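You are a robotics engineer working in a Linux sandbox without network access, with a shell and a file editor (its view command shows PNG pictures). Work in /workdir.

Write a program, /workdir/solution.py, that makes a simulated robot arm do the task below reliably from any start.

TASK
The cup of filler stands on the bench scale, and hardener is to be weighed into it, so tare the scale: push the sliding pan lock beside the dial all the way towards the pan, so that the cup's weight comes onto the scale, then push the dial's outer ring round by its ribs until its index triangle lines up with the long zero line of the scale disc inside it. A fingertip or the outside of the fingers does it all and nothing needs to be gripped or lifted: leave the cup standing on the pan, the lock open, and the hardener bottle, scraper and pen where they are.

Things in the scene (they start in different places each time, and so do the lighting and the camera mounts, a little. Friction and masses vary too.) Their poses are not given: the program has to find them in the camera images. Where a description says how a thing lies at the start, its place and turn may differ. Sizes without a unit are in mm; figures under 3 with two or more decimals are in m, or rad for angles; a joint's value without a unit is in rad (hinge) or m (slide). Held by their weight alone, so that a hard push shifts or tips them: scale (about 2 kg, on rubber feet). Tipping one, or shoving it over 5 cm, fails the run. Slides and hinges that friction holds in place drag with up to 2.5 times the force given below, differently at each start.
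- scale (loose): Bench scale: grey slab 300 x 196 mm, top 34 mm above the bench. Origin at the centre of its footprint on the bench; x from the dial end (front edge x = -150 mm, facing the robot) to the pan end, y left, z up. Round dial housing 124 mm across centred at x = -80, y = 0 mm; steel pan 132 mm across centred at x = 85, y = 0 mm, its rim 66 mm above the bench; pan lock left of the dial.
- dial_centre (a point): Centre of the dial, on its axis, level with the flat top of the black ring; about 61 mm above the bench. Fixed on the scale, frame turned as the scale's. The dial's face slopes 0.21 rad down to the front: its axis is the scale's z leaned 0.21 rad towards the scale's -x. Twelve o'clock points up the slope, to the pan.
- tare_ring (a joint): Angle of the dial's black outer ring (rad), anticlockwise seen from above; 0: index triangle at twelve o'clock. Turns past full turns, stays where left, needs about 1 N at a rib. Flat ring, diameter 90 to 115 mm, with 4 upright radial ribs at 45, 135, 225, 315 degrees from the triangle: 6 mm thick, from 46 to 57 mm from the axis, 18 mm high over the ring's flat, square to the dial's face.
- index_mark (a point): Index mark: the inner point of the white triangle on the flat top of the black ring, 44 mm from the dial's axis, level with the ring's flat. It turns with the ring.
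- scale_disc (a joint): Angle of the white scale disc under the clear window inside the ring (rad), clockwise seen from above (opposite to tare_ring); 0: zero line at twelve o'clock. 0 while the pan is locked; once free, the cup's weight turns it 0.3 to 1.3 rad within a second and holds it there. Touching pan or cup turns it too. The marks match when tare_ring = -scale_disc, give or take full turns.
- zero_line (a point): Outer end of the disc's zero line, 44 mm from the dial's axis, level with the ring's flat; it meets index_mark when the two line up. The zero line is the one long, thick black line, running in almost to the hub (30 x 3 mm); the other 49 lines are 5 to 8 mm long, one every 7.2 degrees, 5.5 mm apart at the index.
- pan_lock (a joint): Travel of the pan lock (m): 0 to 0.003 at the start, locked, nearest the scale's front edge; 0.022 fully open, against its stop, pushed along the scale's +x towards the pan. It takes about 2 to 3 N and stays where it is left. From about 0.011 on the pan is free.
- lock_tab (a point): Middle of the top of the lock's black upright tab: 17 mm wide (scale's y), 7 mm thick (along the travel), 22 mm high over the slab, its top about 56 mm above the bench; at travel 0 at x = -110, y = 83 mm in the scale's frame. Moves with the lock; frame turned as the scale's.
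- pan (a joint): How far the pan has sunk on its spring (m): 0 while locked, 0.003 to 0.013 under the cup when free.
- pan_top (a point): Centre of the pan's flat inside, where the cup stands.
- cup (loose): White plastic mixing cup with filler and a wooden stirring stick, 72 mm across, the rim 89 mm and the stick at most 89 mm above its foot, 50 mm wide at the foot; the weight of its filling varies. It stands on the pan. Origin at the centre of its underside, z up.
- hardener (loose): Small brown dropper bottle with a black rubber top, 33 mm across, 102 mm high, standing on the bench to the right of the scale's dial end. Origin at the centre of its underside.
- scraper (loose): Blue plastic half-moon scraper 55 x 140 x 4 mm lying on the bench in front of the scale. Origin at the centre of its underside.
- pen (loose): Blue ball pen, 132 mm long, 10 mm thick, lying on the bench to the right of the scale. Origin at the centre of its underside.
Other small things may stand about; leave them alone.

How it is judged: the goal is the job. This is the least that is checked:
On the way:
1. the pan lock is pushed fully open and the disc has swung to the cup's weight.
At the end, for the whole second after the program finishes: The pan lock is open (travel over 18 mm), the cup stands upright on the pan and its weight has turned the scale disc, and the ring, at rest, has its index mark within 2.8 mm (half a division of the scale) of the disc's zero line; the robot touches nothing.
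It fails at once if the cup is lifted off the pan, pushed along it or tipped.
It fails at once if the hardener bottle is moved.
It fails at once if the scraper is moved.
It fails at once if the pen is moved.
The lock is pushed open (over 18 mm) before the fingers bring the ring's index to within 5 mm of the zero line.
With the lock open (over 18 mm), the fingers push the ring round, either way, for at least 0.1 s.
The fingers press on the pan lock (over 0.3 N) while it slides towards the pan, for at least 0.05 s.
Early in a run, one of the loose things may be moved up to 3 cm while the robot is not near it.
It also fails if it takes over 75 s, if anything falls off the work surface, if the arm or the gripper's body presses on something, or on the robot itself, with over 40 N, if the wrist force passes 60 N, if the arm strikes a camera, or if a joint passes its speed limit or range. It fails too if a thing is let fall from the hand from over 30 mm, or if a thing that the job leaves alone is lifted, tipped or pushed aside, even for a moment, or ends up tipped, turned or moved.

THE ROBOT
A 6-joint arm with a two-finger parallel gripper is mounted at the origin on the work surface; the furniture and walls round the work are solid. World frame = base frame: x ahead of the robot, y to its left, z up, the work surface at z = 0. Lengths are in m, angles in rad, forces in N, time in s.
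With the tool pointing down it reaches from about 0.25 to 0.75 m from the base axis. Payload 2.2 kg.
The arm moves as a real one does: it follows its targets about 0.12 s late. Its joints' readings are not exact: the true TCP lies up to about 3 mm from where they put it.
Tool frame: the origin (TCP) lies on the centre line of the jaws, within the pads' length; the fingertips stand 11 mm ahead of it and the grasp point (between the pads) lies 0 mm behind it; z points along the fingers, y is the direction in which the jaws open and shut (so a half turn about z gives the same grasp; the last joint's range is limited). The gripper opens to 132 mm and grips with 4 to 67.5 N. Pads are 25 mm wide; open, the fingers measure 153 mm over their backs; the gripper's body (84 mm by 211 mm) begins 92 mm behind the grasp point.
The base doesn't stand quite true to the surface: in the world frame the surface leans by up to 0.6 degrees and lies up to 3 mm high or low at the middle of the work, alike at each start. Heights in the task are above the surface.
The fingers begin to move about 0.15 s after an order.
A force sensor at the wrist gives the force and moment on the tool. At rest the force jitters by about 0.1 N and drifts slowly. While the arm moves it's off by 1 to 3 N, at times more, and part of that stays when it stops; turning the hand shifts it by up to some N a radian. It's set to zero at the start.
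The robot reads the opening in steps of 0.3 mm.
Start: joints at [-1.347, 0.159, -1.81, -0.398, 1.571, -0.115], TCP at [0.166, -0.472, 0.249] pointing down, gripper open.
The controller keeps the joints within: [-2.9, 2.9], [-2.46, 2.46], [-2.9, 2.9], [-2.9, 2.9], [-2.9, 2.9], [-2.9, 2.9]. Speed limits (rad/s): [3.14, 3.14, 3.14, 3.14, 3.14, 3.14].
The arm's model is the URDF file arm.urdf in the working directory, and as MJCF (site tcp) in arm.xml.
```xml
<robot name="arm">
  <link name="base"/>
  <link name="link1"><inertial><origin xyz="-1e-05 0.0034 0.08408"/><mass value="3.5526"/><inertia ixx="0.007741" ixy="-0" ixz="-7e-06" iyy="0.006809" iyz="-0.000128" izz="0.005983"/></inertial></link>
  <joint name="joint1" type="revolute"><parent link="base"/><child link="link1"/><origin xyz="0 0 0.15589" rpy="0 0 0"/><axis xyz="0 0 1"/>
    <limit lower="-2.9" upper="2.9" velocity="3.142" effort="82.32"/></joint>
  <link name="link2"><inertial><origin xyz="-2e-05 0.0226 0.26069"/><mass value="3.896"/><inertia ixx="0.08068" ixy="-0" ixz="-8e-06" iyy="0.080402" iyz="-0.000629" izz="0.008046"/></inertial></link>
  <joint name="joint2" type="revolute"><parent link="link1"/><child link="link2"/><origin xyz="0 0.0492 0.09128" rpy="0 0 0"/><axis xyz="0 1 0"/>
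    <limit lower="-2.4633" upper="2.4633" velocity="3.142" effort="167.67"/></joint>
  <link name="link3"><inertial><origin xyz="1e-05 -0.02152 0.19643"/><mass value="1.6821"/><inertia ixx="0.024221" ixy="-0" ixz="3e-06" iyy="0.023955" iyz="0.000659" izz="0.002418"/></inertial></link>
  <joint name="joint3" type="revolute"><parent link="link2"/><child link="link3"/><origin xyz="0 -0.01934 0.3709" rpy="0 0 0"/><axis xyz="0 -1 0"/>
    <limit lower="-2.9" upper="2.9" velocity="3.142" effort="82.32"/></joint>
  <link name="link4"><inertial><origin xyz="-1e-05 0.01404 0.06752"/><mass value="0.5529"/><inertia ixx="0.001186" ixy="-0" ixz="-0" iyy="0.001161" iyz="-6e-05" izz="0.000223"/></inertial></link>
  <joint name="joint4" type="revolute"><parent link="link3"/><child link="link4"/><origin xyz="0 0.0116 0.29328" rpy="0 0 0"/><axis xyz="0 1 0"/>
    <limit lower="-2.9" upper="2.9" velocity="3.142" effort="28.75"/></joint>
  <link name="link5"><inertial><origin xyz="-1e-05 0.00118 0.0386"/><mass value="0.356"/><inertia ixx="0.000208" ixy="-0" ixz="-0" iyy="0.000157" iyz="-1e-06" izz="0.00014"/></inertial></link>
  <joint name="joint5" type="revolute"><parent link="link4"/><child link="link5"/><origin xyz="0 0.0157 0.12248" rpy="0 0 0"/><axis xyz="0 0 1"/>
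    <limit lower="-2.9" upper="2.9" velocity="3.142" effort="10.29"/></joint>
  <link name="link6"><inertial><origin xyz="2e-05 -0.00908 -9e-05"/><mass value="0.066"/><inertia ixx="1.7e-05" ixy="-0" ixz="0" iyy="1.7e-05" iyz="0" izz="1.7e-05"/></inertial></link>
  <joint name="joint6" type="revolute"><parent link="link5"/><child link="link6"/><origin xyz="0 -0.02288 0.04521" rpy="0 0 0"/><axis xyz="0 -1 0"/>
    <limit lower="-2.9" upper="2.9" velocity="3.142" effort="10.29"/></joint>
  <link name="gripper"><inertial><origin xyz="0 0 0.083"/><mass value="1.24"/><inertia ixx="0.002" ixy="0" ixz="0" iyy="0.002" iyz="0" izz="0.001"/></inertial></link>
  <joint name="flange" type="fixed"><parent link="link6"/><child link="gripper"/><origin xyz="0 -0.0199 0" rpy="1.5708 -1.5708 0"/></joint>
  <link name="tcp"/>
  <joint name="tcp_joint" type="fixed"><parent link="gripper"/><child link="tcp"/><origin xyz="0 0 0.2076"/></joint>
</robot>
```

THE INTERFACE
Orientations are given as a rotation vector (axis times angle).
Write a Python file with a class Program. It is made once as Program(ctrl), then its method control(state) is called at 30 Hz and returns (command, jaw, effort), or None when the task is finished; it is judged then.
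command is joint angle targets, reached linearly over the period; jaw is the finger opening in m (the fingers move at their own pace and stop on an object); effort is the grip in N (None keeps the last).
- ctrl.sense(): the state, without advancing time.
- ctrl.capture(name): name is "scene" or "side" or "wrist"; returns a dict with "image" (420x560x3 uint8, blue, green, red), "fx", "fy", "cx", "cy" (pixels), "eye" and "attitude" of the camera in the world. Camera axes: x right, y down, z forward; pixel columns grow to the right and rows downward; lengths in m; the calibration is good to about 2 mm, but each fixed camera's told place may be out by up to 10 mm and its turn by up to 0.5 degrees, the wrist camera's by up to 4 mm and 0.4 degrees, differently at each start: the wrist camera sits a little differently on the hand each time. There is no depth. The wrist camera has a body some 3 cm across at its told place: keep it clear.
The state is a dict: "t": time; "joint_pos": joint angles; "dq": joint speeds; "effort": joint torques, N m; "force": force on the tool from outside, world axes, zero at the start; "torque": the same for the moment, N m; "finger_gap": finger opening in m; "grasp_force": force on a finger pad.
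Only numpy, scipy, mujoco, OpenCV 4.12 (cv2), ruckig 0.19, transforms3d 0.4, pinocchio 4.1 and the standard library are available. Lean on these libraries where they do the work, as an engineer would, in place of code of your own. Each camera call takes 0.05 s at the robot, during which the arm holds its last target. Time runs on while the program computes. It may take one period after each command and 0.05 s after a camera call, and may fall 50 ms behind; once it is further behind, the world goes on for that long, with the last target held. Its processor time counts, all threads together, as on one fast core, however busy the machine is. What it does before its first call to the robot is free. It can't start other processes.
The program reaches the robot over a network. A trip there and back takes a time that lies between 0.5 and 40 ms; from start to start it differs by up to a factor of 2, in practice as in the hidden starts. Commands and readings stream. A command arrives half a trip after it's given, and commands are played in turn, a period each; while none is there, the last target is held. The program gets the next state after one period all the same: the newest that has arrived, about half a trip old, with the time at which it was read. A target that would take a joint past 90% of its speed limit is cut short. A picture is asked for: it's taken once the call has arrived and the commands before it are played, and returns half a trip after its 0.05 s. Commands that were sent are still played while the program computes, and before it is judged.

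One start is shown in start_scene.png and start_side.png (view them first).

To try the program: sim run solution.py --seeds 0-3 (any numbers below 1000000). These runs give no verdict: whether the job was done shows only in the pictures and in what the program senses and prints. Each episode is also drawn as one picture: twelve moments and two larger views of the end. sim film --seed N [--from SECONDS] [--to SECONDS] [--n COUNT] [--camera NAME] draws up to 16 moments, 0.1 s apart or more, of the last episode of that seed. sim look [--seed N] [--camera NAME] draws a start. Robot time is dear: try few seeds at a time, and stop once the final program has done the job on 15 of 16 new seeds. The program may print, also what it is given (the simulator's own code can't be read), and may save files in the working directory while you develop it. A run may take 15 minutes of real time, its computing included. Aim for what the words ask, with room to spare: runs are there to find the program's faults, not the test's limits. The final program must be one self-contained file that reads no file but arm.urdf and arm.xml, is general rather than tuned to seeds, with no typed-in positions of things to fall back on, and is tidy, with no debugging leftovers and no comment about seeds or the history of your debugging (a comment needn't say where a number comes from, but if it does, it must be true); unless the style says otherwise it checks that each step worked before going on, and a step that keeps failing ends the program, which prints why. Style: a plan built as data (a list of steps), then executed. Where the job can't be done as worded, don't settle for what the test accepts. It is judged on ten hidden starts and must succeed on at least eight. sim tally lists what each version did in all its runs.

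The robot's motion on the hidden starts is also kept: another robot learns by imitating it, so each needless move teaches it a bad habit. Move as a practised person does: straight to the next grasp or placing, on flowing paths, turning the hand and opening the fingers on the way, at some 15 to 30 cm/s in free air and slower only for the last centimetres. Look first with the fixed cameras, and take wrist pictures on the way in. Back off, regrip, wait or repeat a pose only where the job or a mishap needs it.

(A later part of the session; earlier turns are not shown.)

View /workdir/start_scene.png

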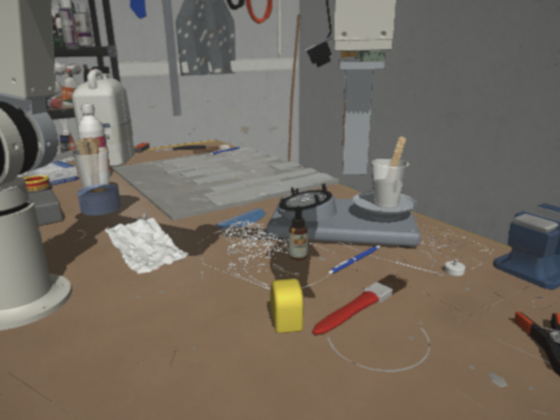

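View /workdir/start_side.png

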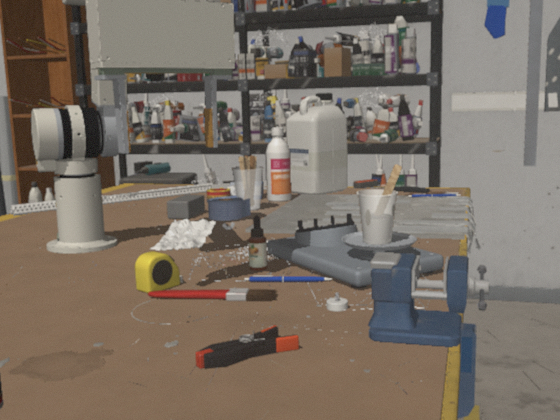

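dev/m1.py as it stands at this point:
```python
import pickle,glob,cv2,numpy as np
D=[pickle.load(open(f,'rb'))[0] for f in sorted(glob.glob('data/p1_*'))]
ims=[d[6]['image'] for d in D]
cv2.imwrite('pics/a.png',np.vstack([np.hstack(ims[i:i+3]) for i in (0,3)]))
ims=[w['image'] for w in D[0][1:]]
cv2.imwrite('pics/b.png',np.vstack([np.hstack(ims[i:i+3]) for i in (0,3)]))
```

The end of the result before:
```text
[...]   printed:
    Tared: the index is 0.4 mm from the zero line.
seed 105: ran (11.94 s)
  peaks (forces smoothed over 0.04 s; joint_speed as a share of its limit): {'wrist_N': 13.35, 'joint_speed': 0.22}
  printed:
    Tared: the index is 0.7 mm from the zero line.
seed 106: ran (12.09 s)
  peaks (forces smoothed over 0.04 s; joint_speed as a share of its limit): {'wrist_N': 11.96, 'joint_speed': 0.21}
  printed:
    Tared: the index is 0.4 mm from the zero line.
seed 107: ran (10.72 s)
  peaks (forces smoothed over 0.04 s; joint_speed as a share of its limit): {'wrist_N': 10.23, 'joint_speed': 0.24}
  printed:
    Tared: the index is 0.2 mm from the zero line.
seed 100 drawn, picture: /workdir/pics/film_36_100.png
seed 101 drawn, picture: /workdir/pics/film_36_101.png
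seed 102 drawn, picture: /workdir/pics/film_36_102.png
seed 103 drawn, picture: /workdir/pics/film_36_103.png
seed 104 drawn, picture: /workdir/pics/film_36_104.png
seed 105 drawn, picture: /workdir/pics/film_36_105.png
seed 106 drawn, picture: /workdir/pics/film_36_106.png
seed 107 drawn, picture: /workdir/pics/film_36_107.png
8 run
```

```bash
cd /workdir; cat > dev/ends.py <<'E'
import sys,glob,cv2,numpy as np
T=[]
for f in sys.argv[1:]:
    im=cv2.imread(f);a=im[675:1125,:600];b=im[675:1125,600:]
    t=np.vstack([cv2.resize(a[30:300,110:480],(400,292),interpolation=cv2.INTER_CUBIC),cv2.resize(b[130:330,170:470],(400,266))]);cv2.putText(t,f.split('_')[-1][:-4],(5,20),0,.7,(0,255,255),2);T.append(t)
cv2.imwrite('pics/a.png',np.vstack([np.hstack(T[:4]),np.hstack(T[4:])]))
E
python dev/ends.py pics/film_36_10?.png; cat solution.py dev/tail.py > dev/dbg.py; sim run dev/dbg.py --seeds 101
```

View /workdir/pics/a.png

```text
seed 101: ran (12.23 s)
  peaks (forces smoothed over 0.04 s; joint_speed as a share of its limit): {'wrist_N': 11.4, 'joint_speed': 0.25}
  printed:
      t=1.70 [ 436.7 -237.2   63.2] -1.092 idx 102.25 zero -3.45 lock 0.45 tip [-92.6 -68.8 159. ] F [ 0.2 -0.2 -0.1]
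      t=2.16 [ 437.1 -237.3   62.4] -1.084 idx 101.63 zero -3.48 lock 1.18 tip [-125.5   32.6  128.9] F [-0.1  0.5 -1.1]
      t=4.59 [ 438.5 -238.1   63.1] -1.085 idx 102.04 zero -24.7 lock 22.05 tip [-104.    82.3   44.1] F [-4.9  7.8  7. ]
      t=8.15 [ 437.5 -237.    61.7] -1.088 idx -12.86 zero -24.73 lock 22.17 tip [-120.   -42.6   63.7] F [-1.4 -1.4  0.8]
      t=8.92 [ 437.4 -236.8   61.6] -1.09 idx -23.44 zero -24.42 lock 22.12 tip [-130.2  -33.7   59.3] F [-1.4 -0.8 -1.4]
      t=9.71 [ 437.5 -236.8   61.4] -1.088 idx -26.39 zero -24.7 lock 22.14 tip [-129.5  -31.7   61.2] F [-0.1  0.4 -0.1]
      t=10.88 [ 437.1 -236.7   61.2] -1.094 idx -26.05 zero -24.3 lock 21.84 tip [-139.3  -38.5  106.9] F [-0.1 -0.2 -0.3]
    Tared: the index is 1.3 mm from the zero line.
    /workdir/data/r_1799214400241016832.pkl
seed 101 drawn, picture: /workdir/pics/film_37_101.png
1 run
```

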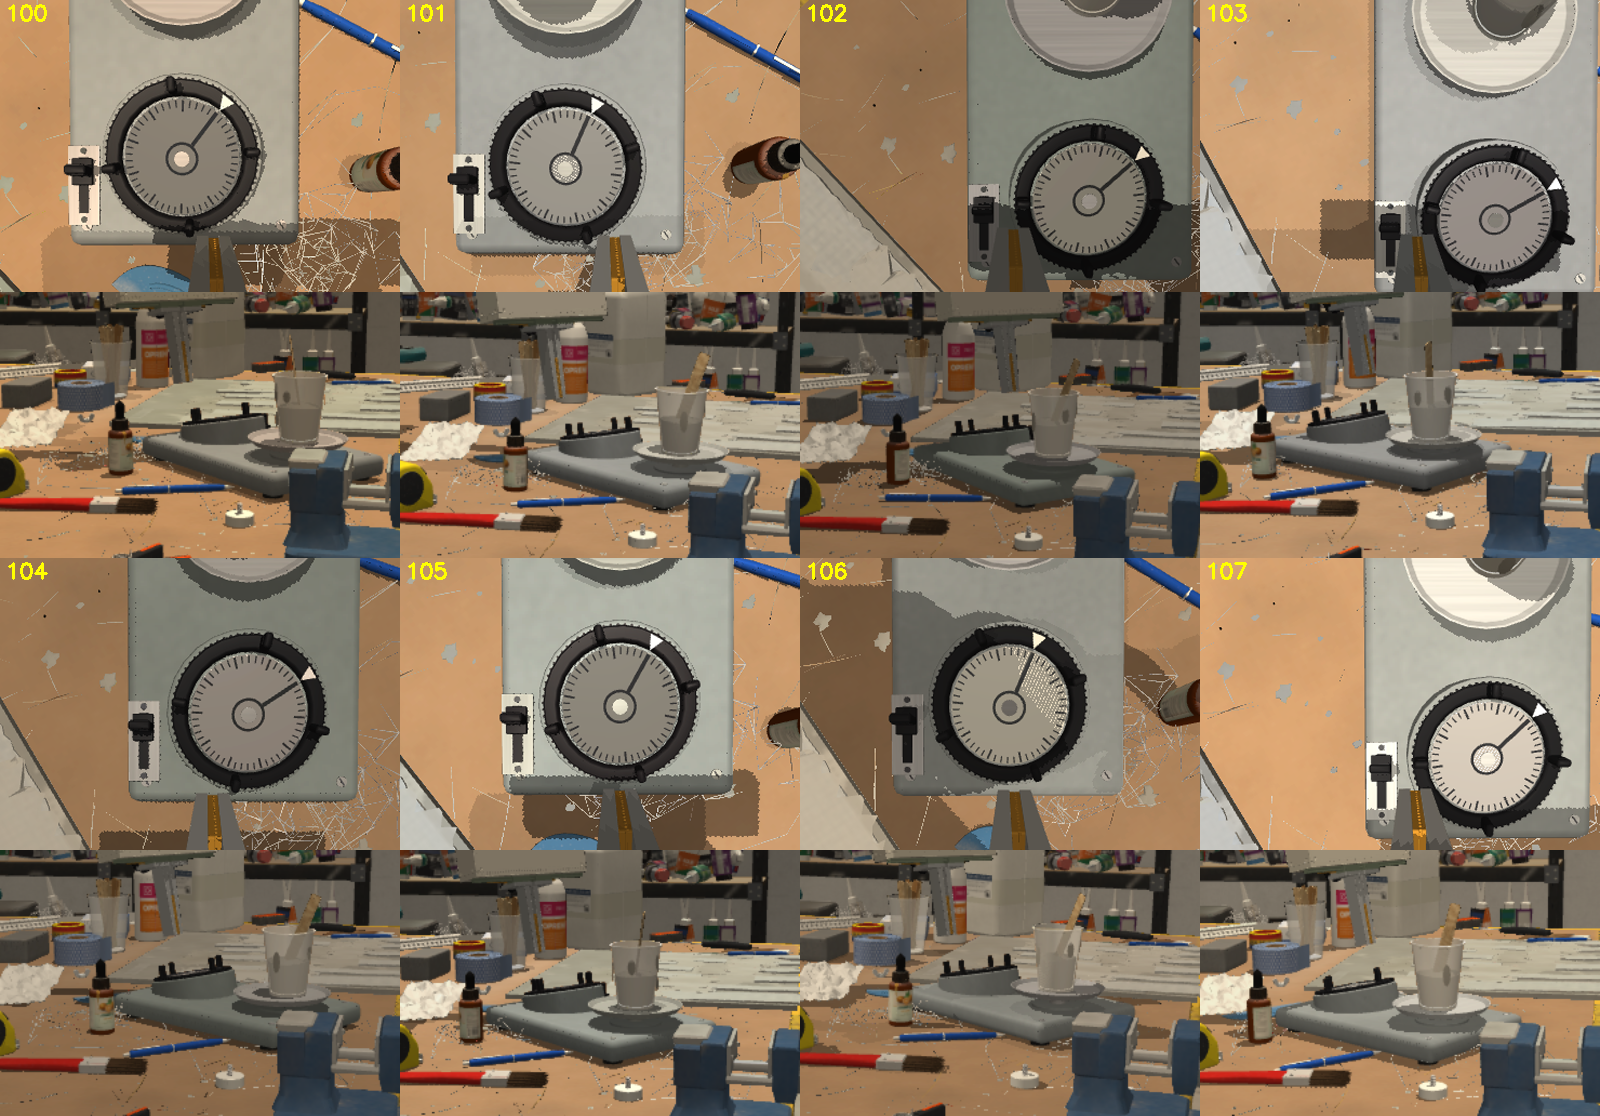

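```bash
cd /workdir; sed -i 's/^FINE_GAP, GOOD_GAP = .*/FINE_GAP, GOOD_GAP = 0.0011, 0.0018        # index to zero line: not worth another push, accepted/' solution.py; sim run solution.py --seeds 200-207 | grep -v drawn; python dev/ends.py pics/film_*_20[0-7].png
```

View /workdir/pics/a.png

```text
seed 200: ran (11.99 s, 0.05 s of it while the program computed)
  peaks (forces smoothed over 0.04 s; joint_speed as a share of its limit): {'wrist_N': 11.21, 'joint_speed': 0.21}
  printed:
    Tared: the index is 0.9 mm from the zero line.
seed 201: ran (12.12 s)
  peaks (forces smoothed over 0.04 s; joint_speed as a share of its limit): {'wrist_N': 11.53, 'joint_speed': 0.25}
  printed:
    Tared: the index is 0.1 mm from the zero line.
seed 202: ran (10.42 s)
  peaks (forces smoothed over 0.04 s; joint_speed as a share of its limit): {'wrist_N': 11.25, 'joint_speed': 0.24}
  printed:
    Tared: the index is 0.2 mm from the zero line.
seed 203: ran (11.65 s)
  peaks (forces smoothed over 0.04 s; joint_speed as a share of its limit): {'wrist_N': 19.98, 'joint_speed': 0.2}
  printed:
    Tared: the index is 0.6 mm from the zero line.
seed 204: ran (11.76 s, 0.06 s of it while the program computed)
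  peaks (forces smoothed over 0.04 s; joint_speed as a share of its limit): {'wrist_N': 11.9, 'joint_speed': 0.22}
  printed:
    Tared: the index is 0.6 mm from the zero line.
seed 205: ran (11.77 s, 0.07 s of it while the program computed)
  peaks (forces smoothed over 0.04 s; joint_speed as a share of its limit): {'wrist_N': 12.39, 'joint_speed': 0.23}
  printed:
    Tared: the index is 0.1 mm from the zero line.
seed 206: ran (11.37 s, 0.05 s of it while the program computed)
  peaks (forces smoothed over 0.04 s; joint_speed as a share of its limit): {'wrist_N': 12.47, 'joint_speed': 0.22}
  printed:
    Tared: the index is 0.4 mm from the zero line.
seed 207: ran (11.3 s, 0.05 s of it while the program computed)
  peaks (forces smoothed over 0.04 s; joint_speed as a share of its limit): {'wrist_N': 9.63, 'joint_speed': 0.29}
  printed:
    Tared: the index is 0.3 mm from the zero line.
8 run
```

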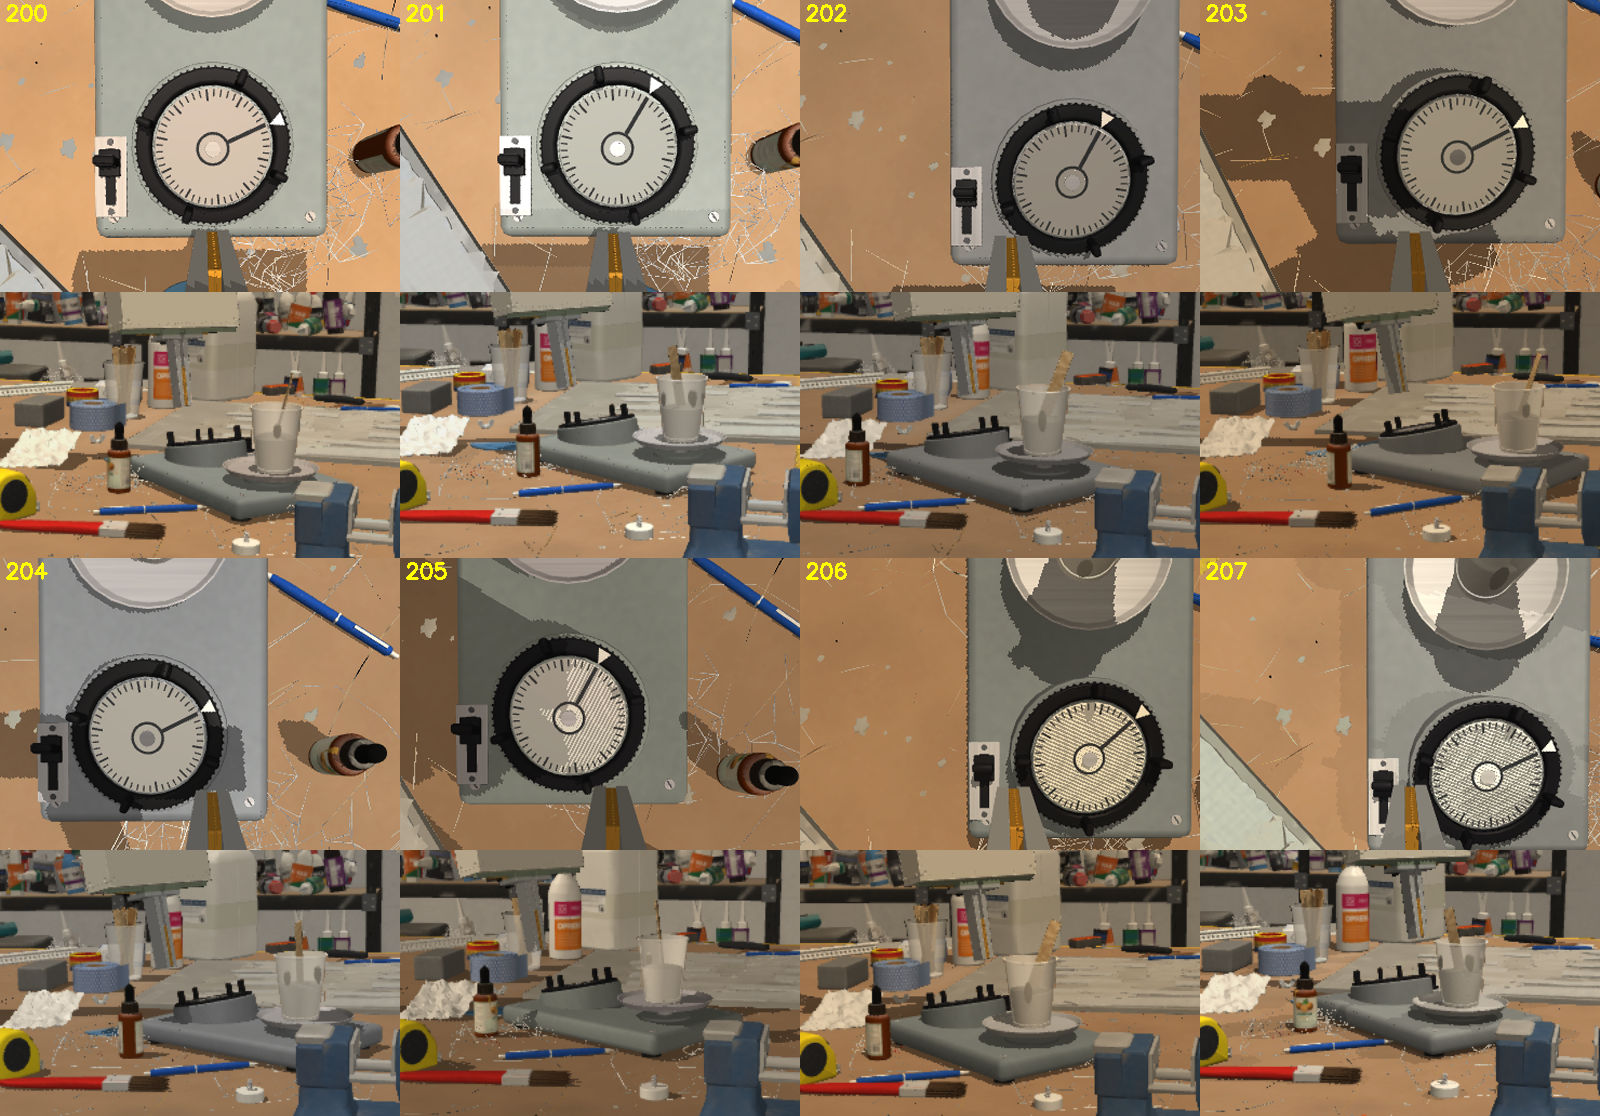

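```bash
cd /workdir; cat solution.py dev/tail.py > dev/dbg.py; sim run dev/dbg.py --seeds 203; python dev/plot.py 1 2.6 5.4
```

View /workdir/pics/a.png

```text
seed 203: ran (11.65 s)
  peaks (forces smoothed over 0.04 s; joint_speed as a share of its limit): {'wrist_N': 19.98, 'joint_speed': 0.2}
  printed:
      t=1.76 [ 471.4 -271.7   58.4] -0.959 idx 165.77 zero -8.73 lock 2.93 tip [-112.3  -51.   160.7] F [-0.3 -0.3  1.2]
      t=2.22 [ 471.4 -272.4   56.9] -0.957 idx 166.2 zero -8.6 lock 2.7 tip [-128.7   45.9  130.7] F [ 0.5 -0.  -1.6]
      t=4.57 [ 471.5 -273.    58.2] -0.957 idx 166.73 zero -62.75 lock 21.99 tip [-103.6   85.2   44.4] F [-6.5 11.4 14.8]
      t=8.15 [ 470.8 -273.    57.6] -0.958 idx -77.92 zero -62.74 lock 22.19 tip [-126.7   42.7   60. ] F [ 1.6 -1.1  0.2]
      t=9.14 [ 471.1 -273.    57.9] -0.957 idx -62.18 zero -62.86 lock 22.37 tip [-136.8   29.    57.7] F [ 0.9 -0.3 -0.2]
      t=10.29 [ 470.9 -273.2   57.6] -0.956 idx -62.23 zero -62.95 lock 22.57 tip [-145.1   32.6  107.2] F [-0.4 -0.6 -0.5]
    Tared: the index is 0.6 mm from the zero line.
    /workdir/data/r_1799214465081137590.pkl
seed 203 drawn, picture: /workdir/pics/film_46_203.png
1 run
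2.67 [-133.2   84.5  101.7] [-135.3   83.2   76.7] [0.1 0.  1.3]
2.73 [-131.8   85.7   93.5] [-135.3   83.2   66.2] [-0.1 -0.6  0.2]
2.8 [-131.8   85.7   83.1] [-135.3   83.2   56.8] [ 0.5 -1.2 -0.2]
2.87 [-132.2   85.4   72.2] [-135.2   83.2   49.7] [ 0.8 -1.1 -0.2]
2.93 [-132.5   85.3   62.2] [-134.5   83.2   45.6] [ 0.8 -0.9 -0.8]
3.0 [-132.7   85.1   54.2] [-132.8   83.2   44. ] [ 0.5 -0.9 -1.1]
3.07 [-132.8   85.1   48.7] [-130.4   83.2   43.8] [-0.2  0.  -0.4]
3.13 [-133.2   84.8   45.2] [-127.7   83.3   43.8] [-0.4  0.1 -0.6]
3.2 [-133.6   84.5   43.1] [-125.    83.3   43.8] [-0.4 -0.8 -0.9]
3.27 [-131.2   85.2   43.5] [-122.4   83.3   43.8] [-0.7  0.2  0.3]
3.33 [-127.1   85.7   44.8] [-119.7   83.3   43.8] [ 0.4 -0.5 -0.3]
3.4 [-123.7   85.2   44.9] [-117.    83.3   43.8] [ 0.3 -0.1  0.7]
3.47 [-121.2   85.2   44.7] [-114.4   83.3   43.8] [-4.3 -0.7  4.3]
3.53 [-118.3   85.2   44.7] [-111.7   83.3   43.8] [-4.5  1.   4.5]
3.6 [-115.4   85.1   44.7] [-109.4   83.3   43.8] [-4.1  2.1  3.5]
3.67 [-112.5   85.    44.7] [-107.9   83.3   43.8] [-4.   3.8  4.3]
3.73 [-109.9   85.    44.7] [-107.3   83.3   43.8] [-3.   4.8  3.9]
3.8 [-108.2   85.    44.7] [-107.1   83.3   43.8] [-3.1  4.4  4.1]
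3.87 [-107.3   85.    44.7] [-106.7   83.3   43.8] [-3.2  4.1  4.2]
3.93 [-106.9   85.    44.7] [-106.1   83.3   43.8] [-3.4  4.3  4.1]
4.0 [-106.5   85.    44.7] [-105.4   83.3   43.8] [-3.1  4.3  3.9]
4.07 [-105.9   85.    44.7] [-104.7   83.3   43.8] [-3.5  4.5  4.3]
4.13 [-105.3   85.    44.7] [-104.1   83.3   43.8] [-3.6  4.3  4.5]
4.2 [-104.6   85.    44.7] [-103.4   83.3   43.8] [-3.5  4.   4.5]
4.27 [-104.    85.    44.7] [-102.7   83.3   43.8] [-3.5  4.1  4.4]
4.33 [-103.7   85.1   44.6] [-103.7   85.1   44.6] [-9.2  2.9  9.4]
4.4 [-103.6   85.1   44.5] [-104.    85.1   44.6] [-12.    1.5  12.3]
4.47 [-103.6   85.2   44.4] [-105.    85.1   44.6] [-13.2   1.2  14.6]
4.53 [-103.6   85.2   44.4] [-106.    85.1   44.6] [-13.    1.2  14.8]
4.65 [-103.6   85.2   44.4] [-106.7   85.1   44.8] [-13.    1.4  14.7]
4.72 [-103.6   85.2   44.4] [-107.    85.1   46.1] [-12.9   1.5  14.7]
4.78 [-103.6   85.2   44.4] [-107.8   85.1   49.8] [-12.9   1.5  14.7]
4.85 [-103.8   85.    44.8] [-109.1   85.1   56. ] [-4.3  4.2  2.9]
4.92 [-104.5   83.5   46.3] [-110.8   85.1   63.8] [ 0.4 -0.3 -1.1]
4.98 [-106.1   82.4   51.2] [-112.5   85.1   71.9] [ 0.1  0.1 -1. ]
5.05 [-107.5   81.9   59.1] [-113.9   84.9   79.2] [ 1.7 -0.3 -1.4]
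5.12 [-108.8   82.1   67.9] [-114.1   84.    84.8] [-0.5 -0.3 -0.5]
5.18 [-109.8   82.2   76. ] [-111.9   81.6   88.1] [ 1.  -0.5  0.2]
5.25 [-110.4   81.8   82.4] [-107.    77.1   89.9] [ 0.1 -0.   0.7]
5.32 [-110.9   81.3   86.3] [-99.8  70.5  91.6] [-1.1  0.5  1.1]
5.38 [-109.8   77.8   87.5] [-90.3  62.1  93.6] [-1.3  1.   1. ]
```

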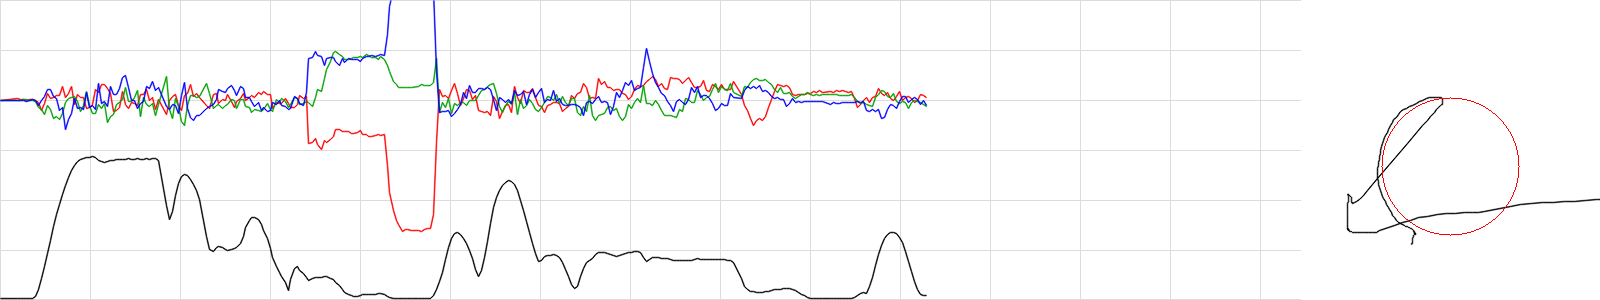

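```bash
cd /workdir; sim run solution.py --seeds 208-215 | grep -v drawn; python dev/ends.py pics/film_*_20[89].png pics/film_*_21[0-5].png; sim tally solution.py
```

View /workdir/pics/a.png

```text
seed 208: ran (11.62 s)
  peaks (forces smoothed over 0.04 s; joint_speed as a share of its limit): {'wrist_N': 10.64, 'joint_speed': 0.24}
  printed:
    Tared: the index is 0.3 mm from the zero line.
seed 209: ran (11.78 s)
  peaks (forces smoothed over 0.04 s; joint_speed as a share of its limit): {'wrist_N': 10.23, 'joint_speed': 0.23}
  printed:
    Tared: the index is 0.2 mm from the zero line.
seed 210: ran (11.46 s)
  peaks (forces smoothed over 0.04 s; joint_speed as a share of its limit): {'wrist_N': 12.04, 'joint_speed': 0.2}
  printed:
    Tared: the index is 0.3 mm from the zero line.
seed 211: ran (11.82 s)
  peaks (forces smoothed over 0.04 s; joint_speed as a share of its limit): {'wrist_N': 11.34, 'joint_speed': 0.22}
  printed:
    Tared: the index is 0.5 mm from the zero line.
seed 212: ran (12.37 s, 0.06 s of it while the program computed)
  peaks (forces smoothed over 0.04 s; joint_speed as a share of its limit): {'wrist_N': 9.31, 'joint_speed': 0.21}
  printed:
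    Tared: the index is 0.8 mm from the zero line.
seed 213: ran (10.36 s, 0.05 s of it while the program computed)
  peaks (forces smoothed over 0.04 s; joint_speed as a share of its limit): {'wrist_N': 11.26, 'joint_speed': 0.21}
  printed:
    Tared: the index is 0.2 mm from the zero line.
seed 214: ran (11.71 s)
  peaks (forces smoothed over 0.04 s; joint_speed as a share of its limit): {'wrist_N': 11.32, 'joint_speed': 0.25}
  printed:
    Tared: the index is 0.1 mm from the zero line.
seed 215: ran (12.42 s)
  peaks (forces smoothed over 0.04 s; joint_speed as a share of its limit): {'wrist_N': 12.39, 'joint_speed': 0.19}
  printed:
    Tared: the index is 0.0 mm from the zero line.
8 run
version 1, dev/probe0.py: 8 runs, on seeds 0-7; peak wrist force 0 N, highest fall 0 mm, largest shift of a thing to be left alone 0 mm
version 2, dev/probe1.py: 6 runs, on seeds 0-5; peak wrist force 3 N, highest fall 0 mm, largest shift of a thing to be left alone 0 mm
version 3, dev/dbg.py: 2 runs, on seeds 0-1; peak wrist force 8 N, highest fall 0 mm, largest shift of a thing to be left alone 5 mm
version 4, dev/dbg.py: 4 runs, on seeds 1-4; peak wrist force 12 N, highest fall 0 mm, largest shift of a thing to be left alone 8 mm
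version 5, dev/dbg.py: 6 runs, on seeds 2,4-8; peak wrist force 13 N, highest fall 0 mm, largest shift of a thing to be left alone 8 mm
version 6, dev/dbg2.py: 2 runs, on seeds 9-10; peak wrist force 11 N, highest fall 0 mm, largest shift of a thing to be left alone 8 mm
version 7, solution.py: 8 runs, on seeds 100-107; peak wrist force 13 N, highest fall 0 mm, largest shift of a thing to be left alone 9 mm
version 8, dev/dbg.py: 1 runs, on seeds 101; peak wrist force 11 N, highest fall 0 mm, largest shift of a thing to be left alone 4 mm
version 9, solution.py as it stands: 16 runs, on seeds 200-215; peak wrist force 20 N, highest fall 0 mm, largest shift of a thing to be left alone 10 mm
version 10, dev/dbg.py: 1 runs, on seeds 203; peak wrist force 20 N, highest fall 0 mm, largest shift of a thing to be left alone 10 mm
```

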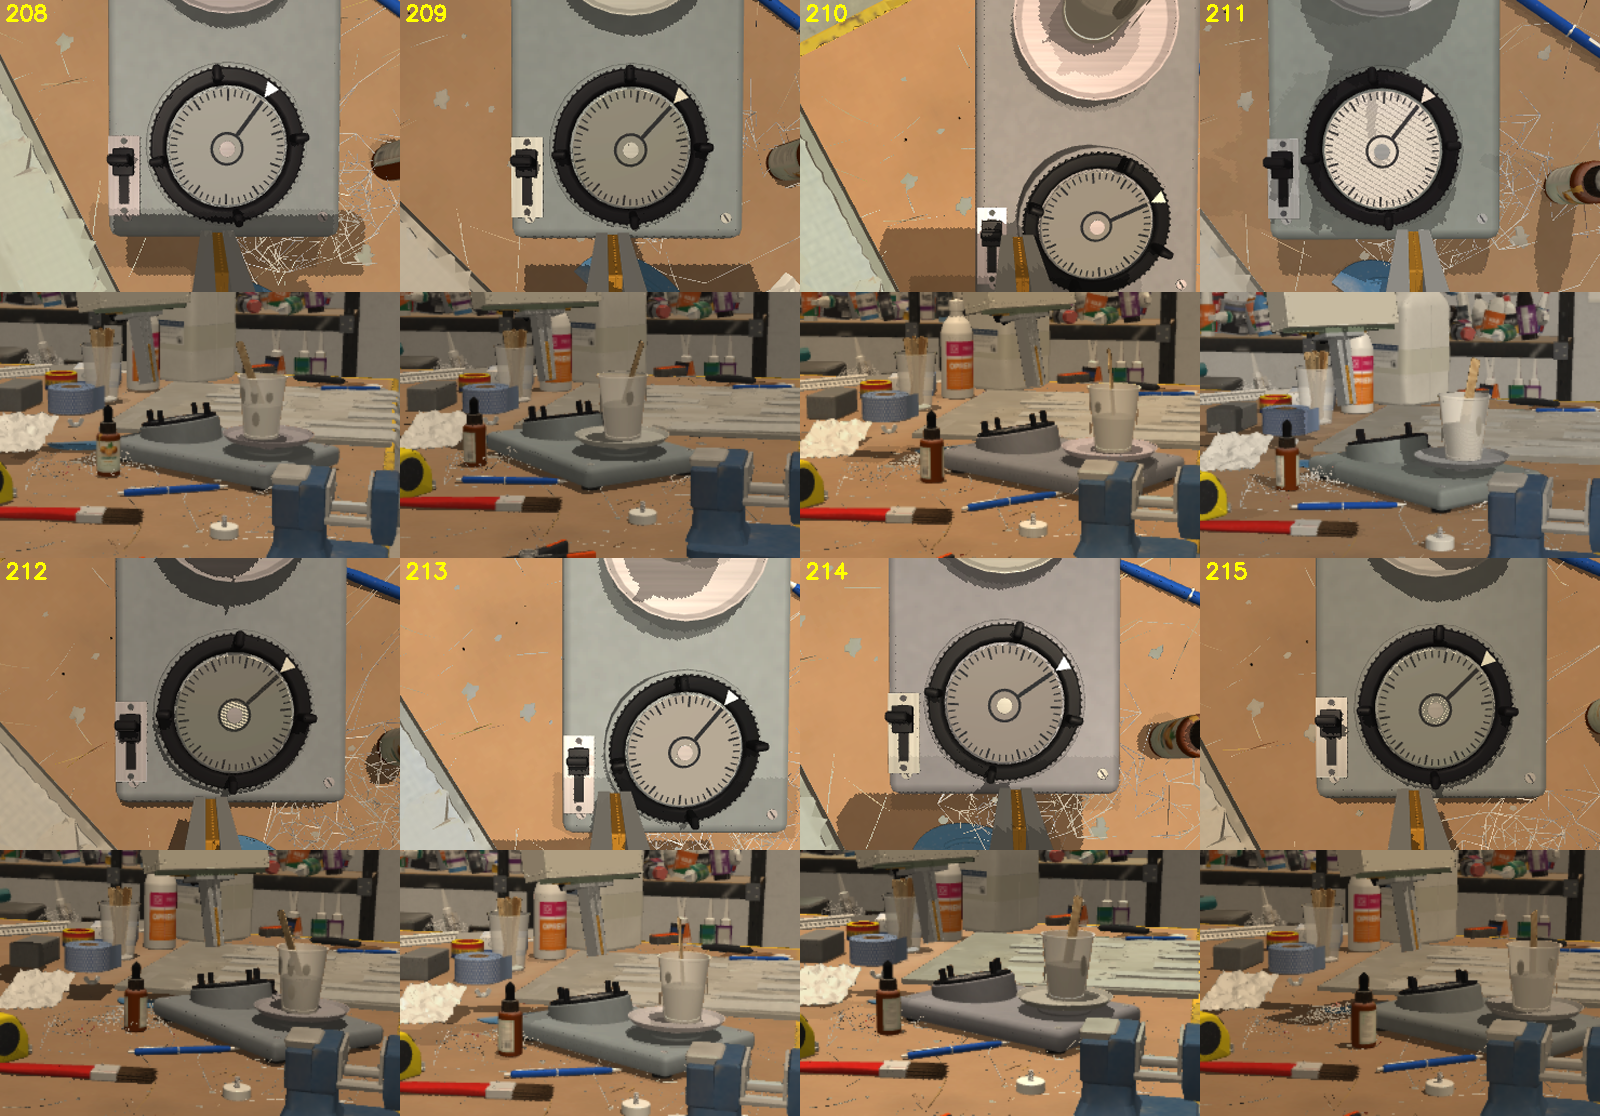

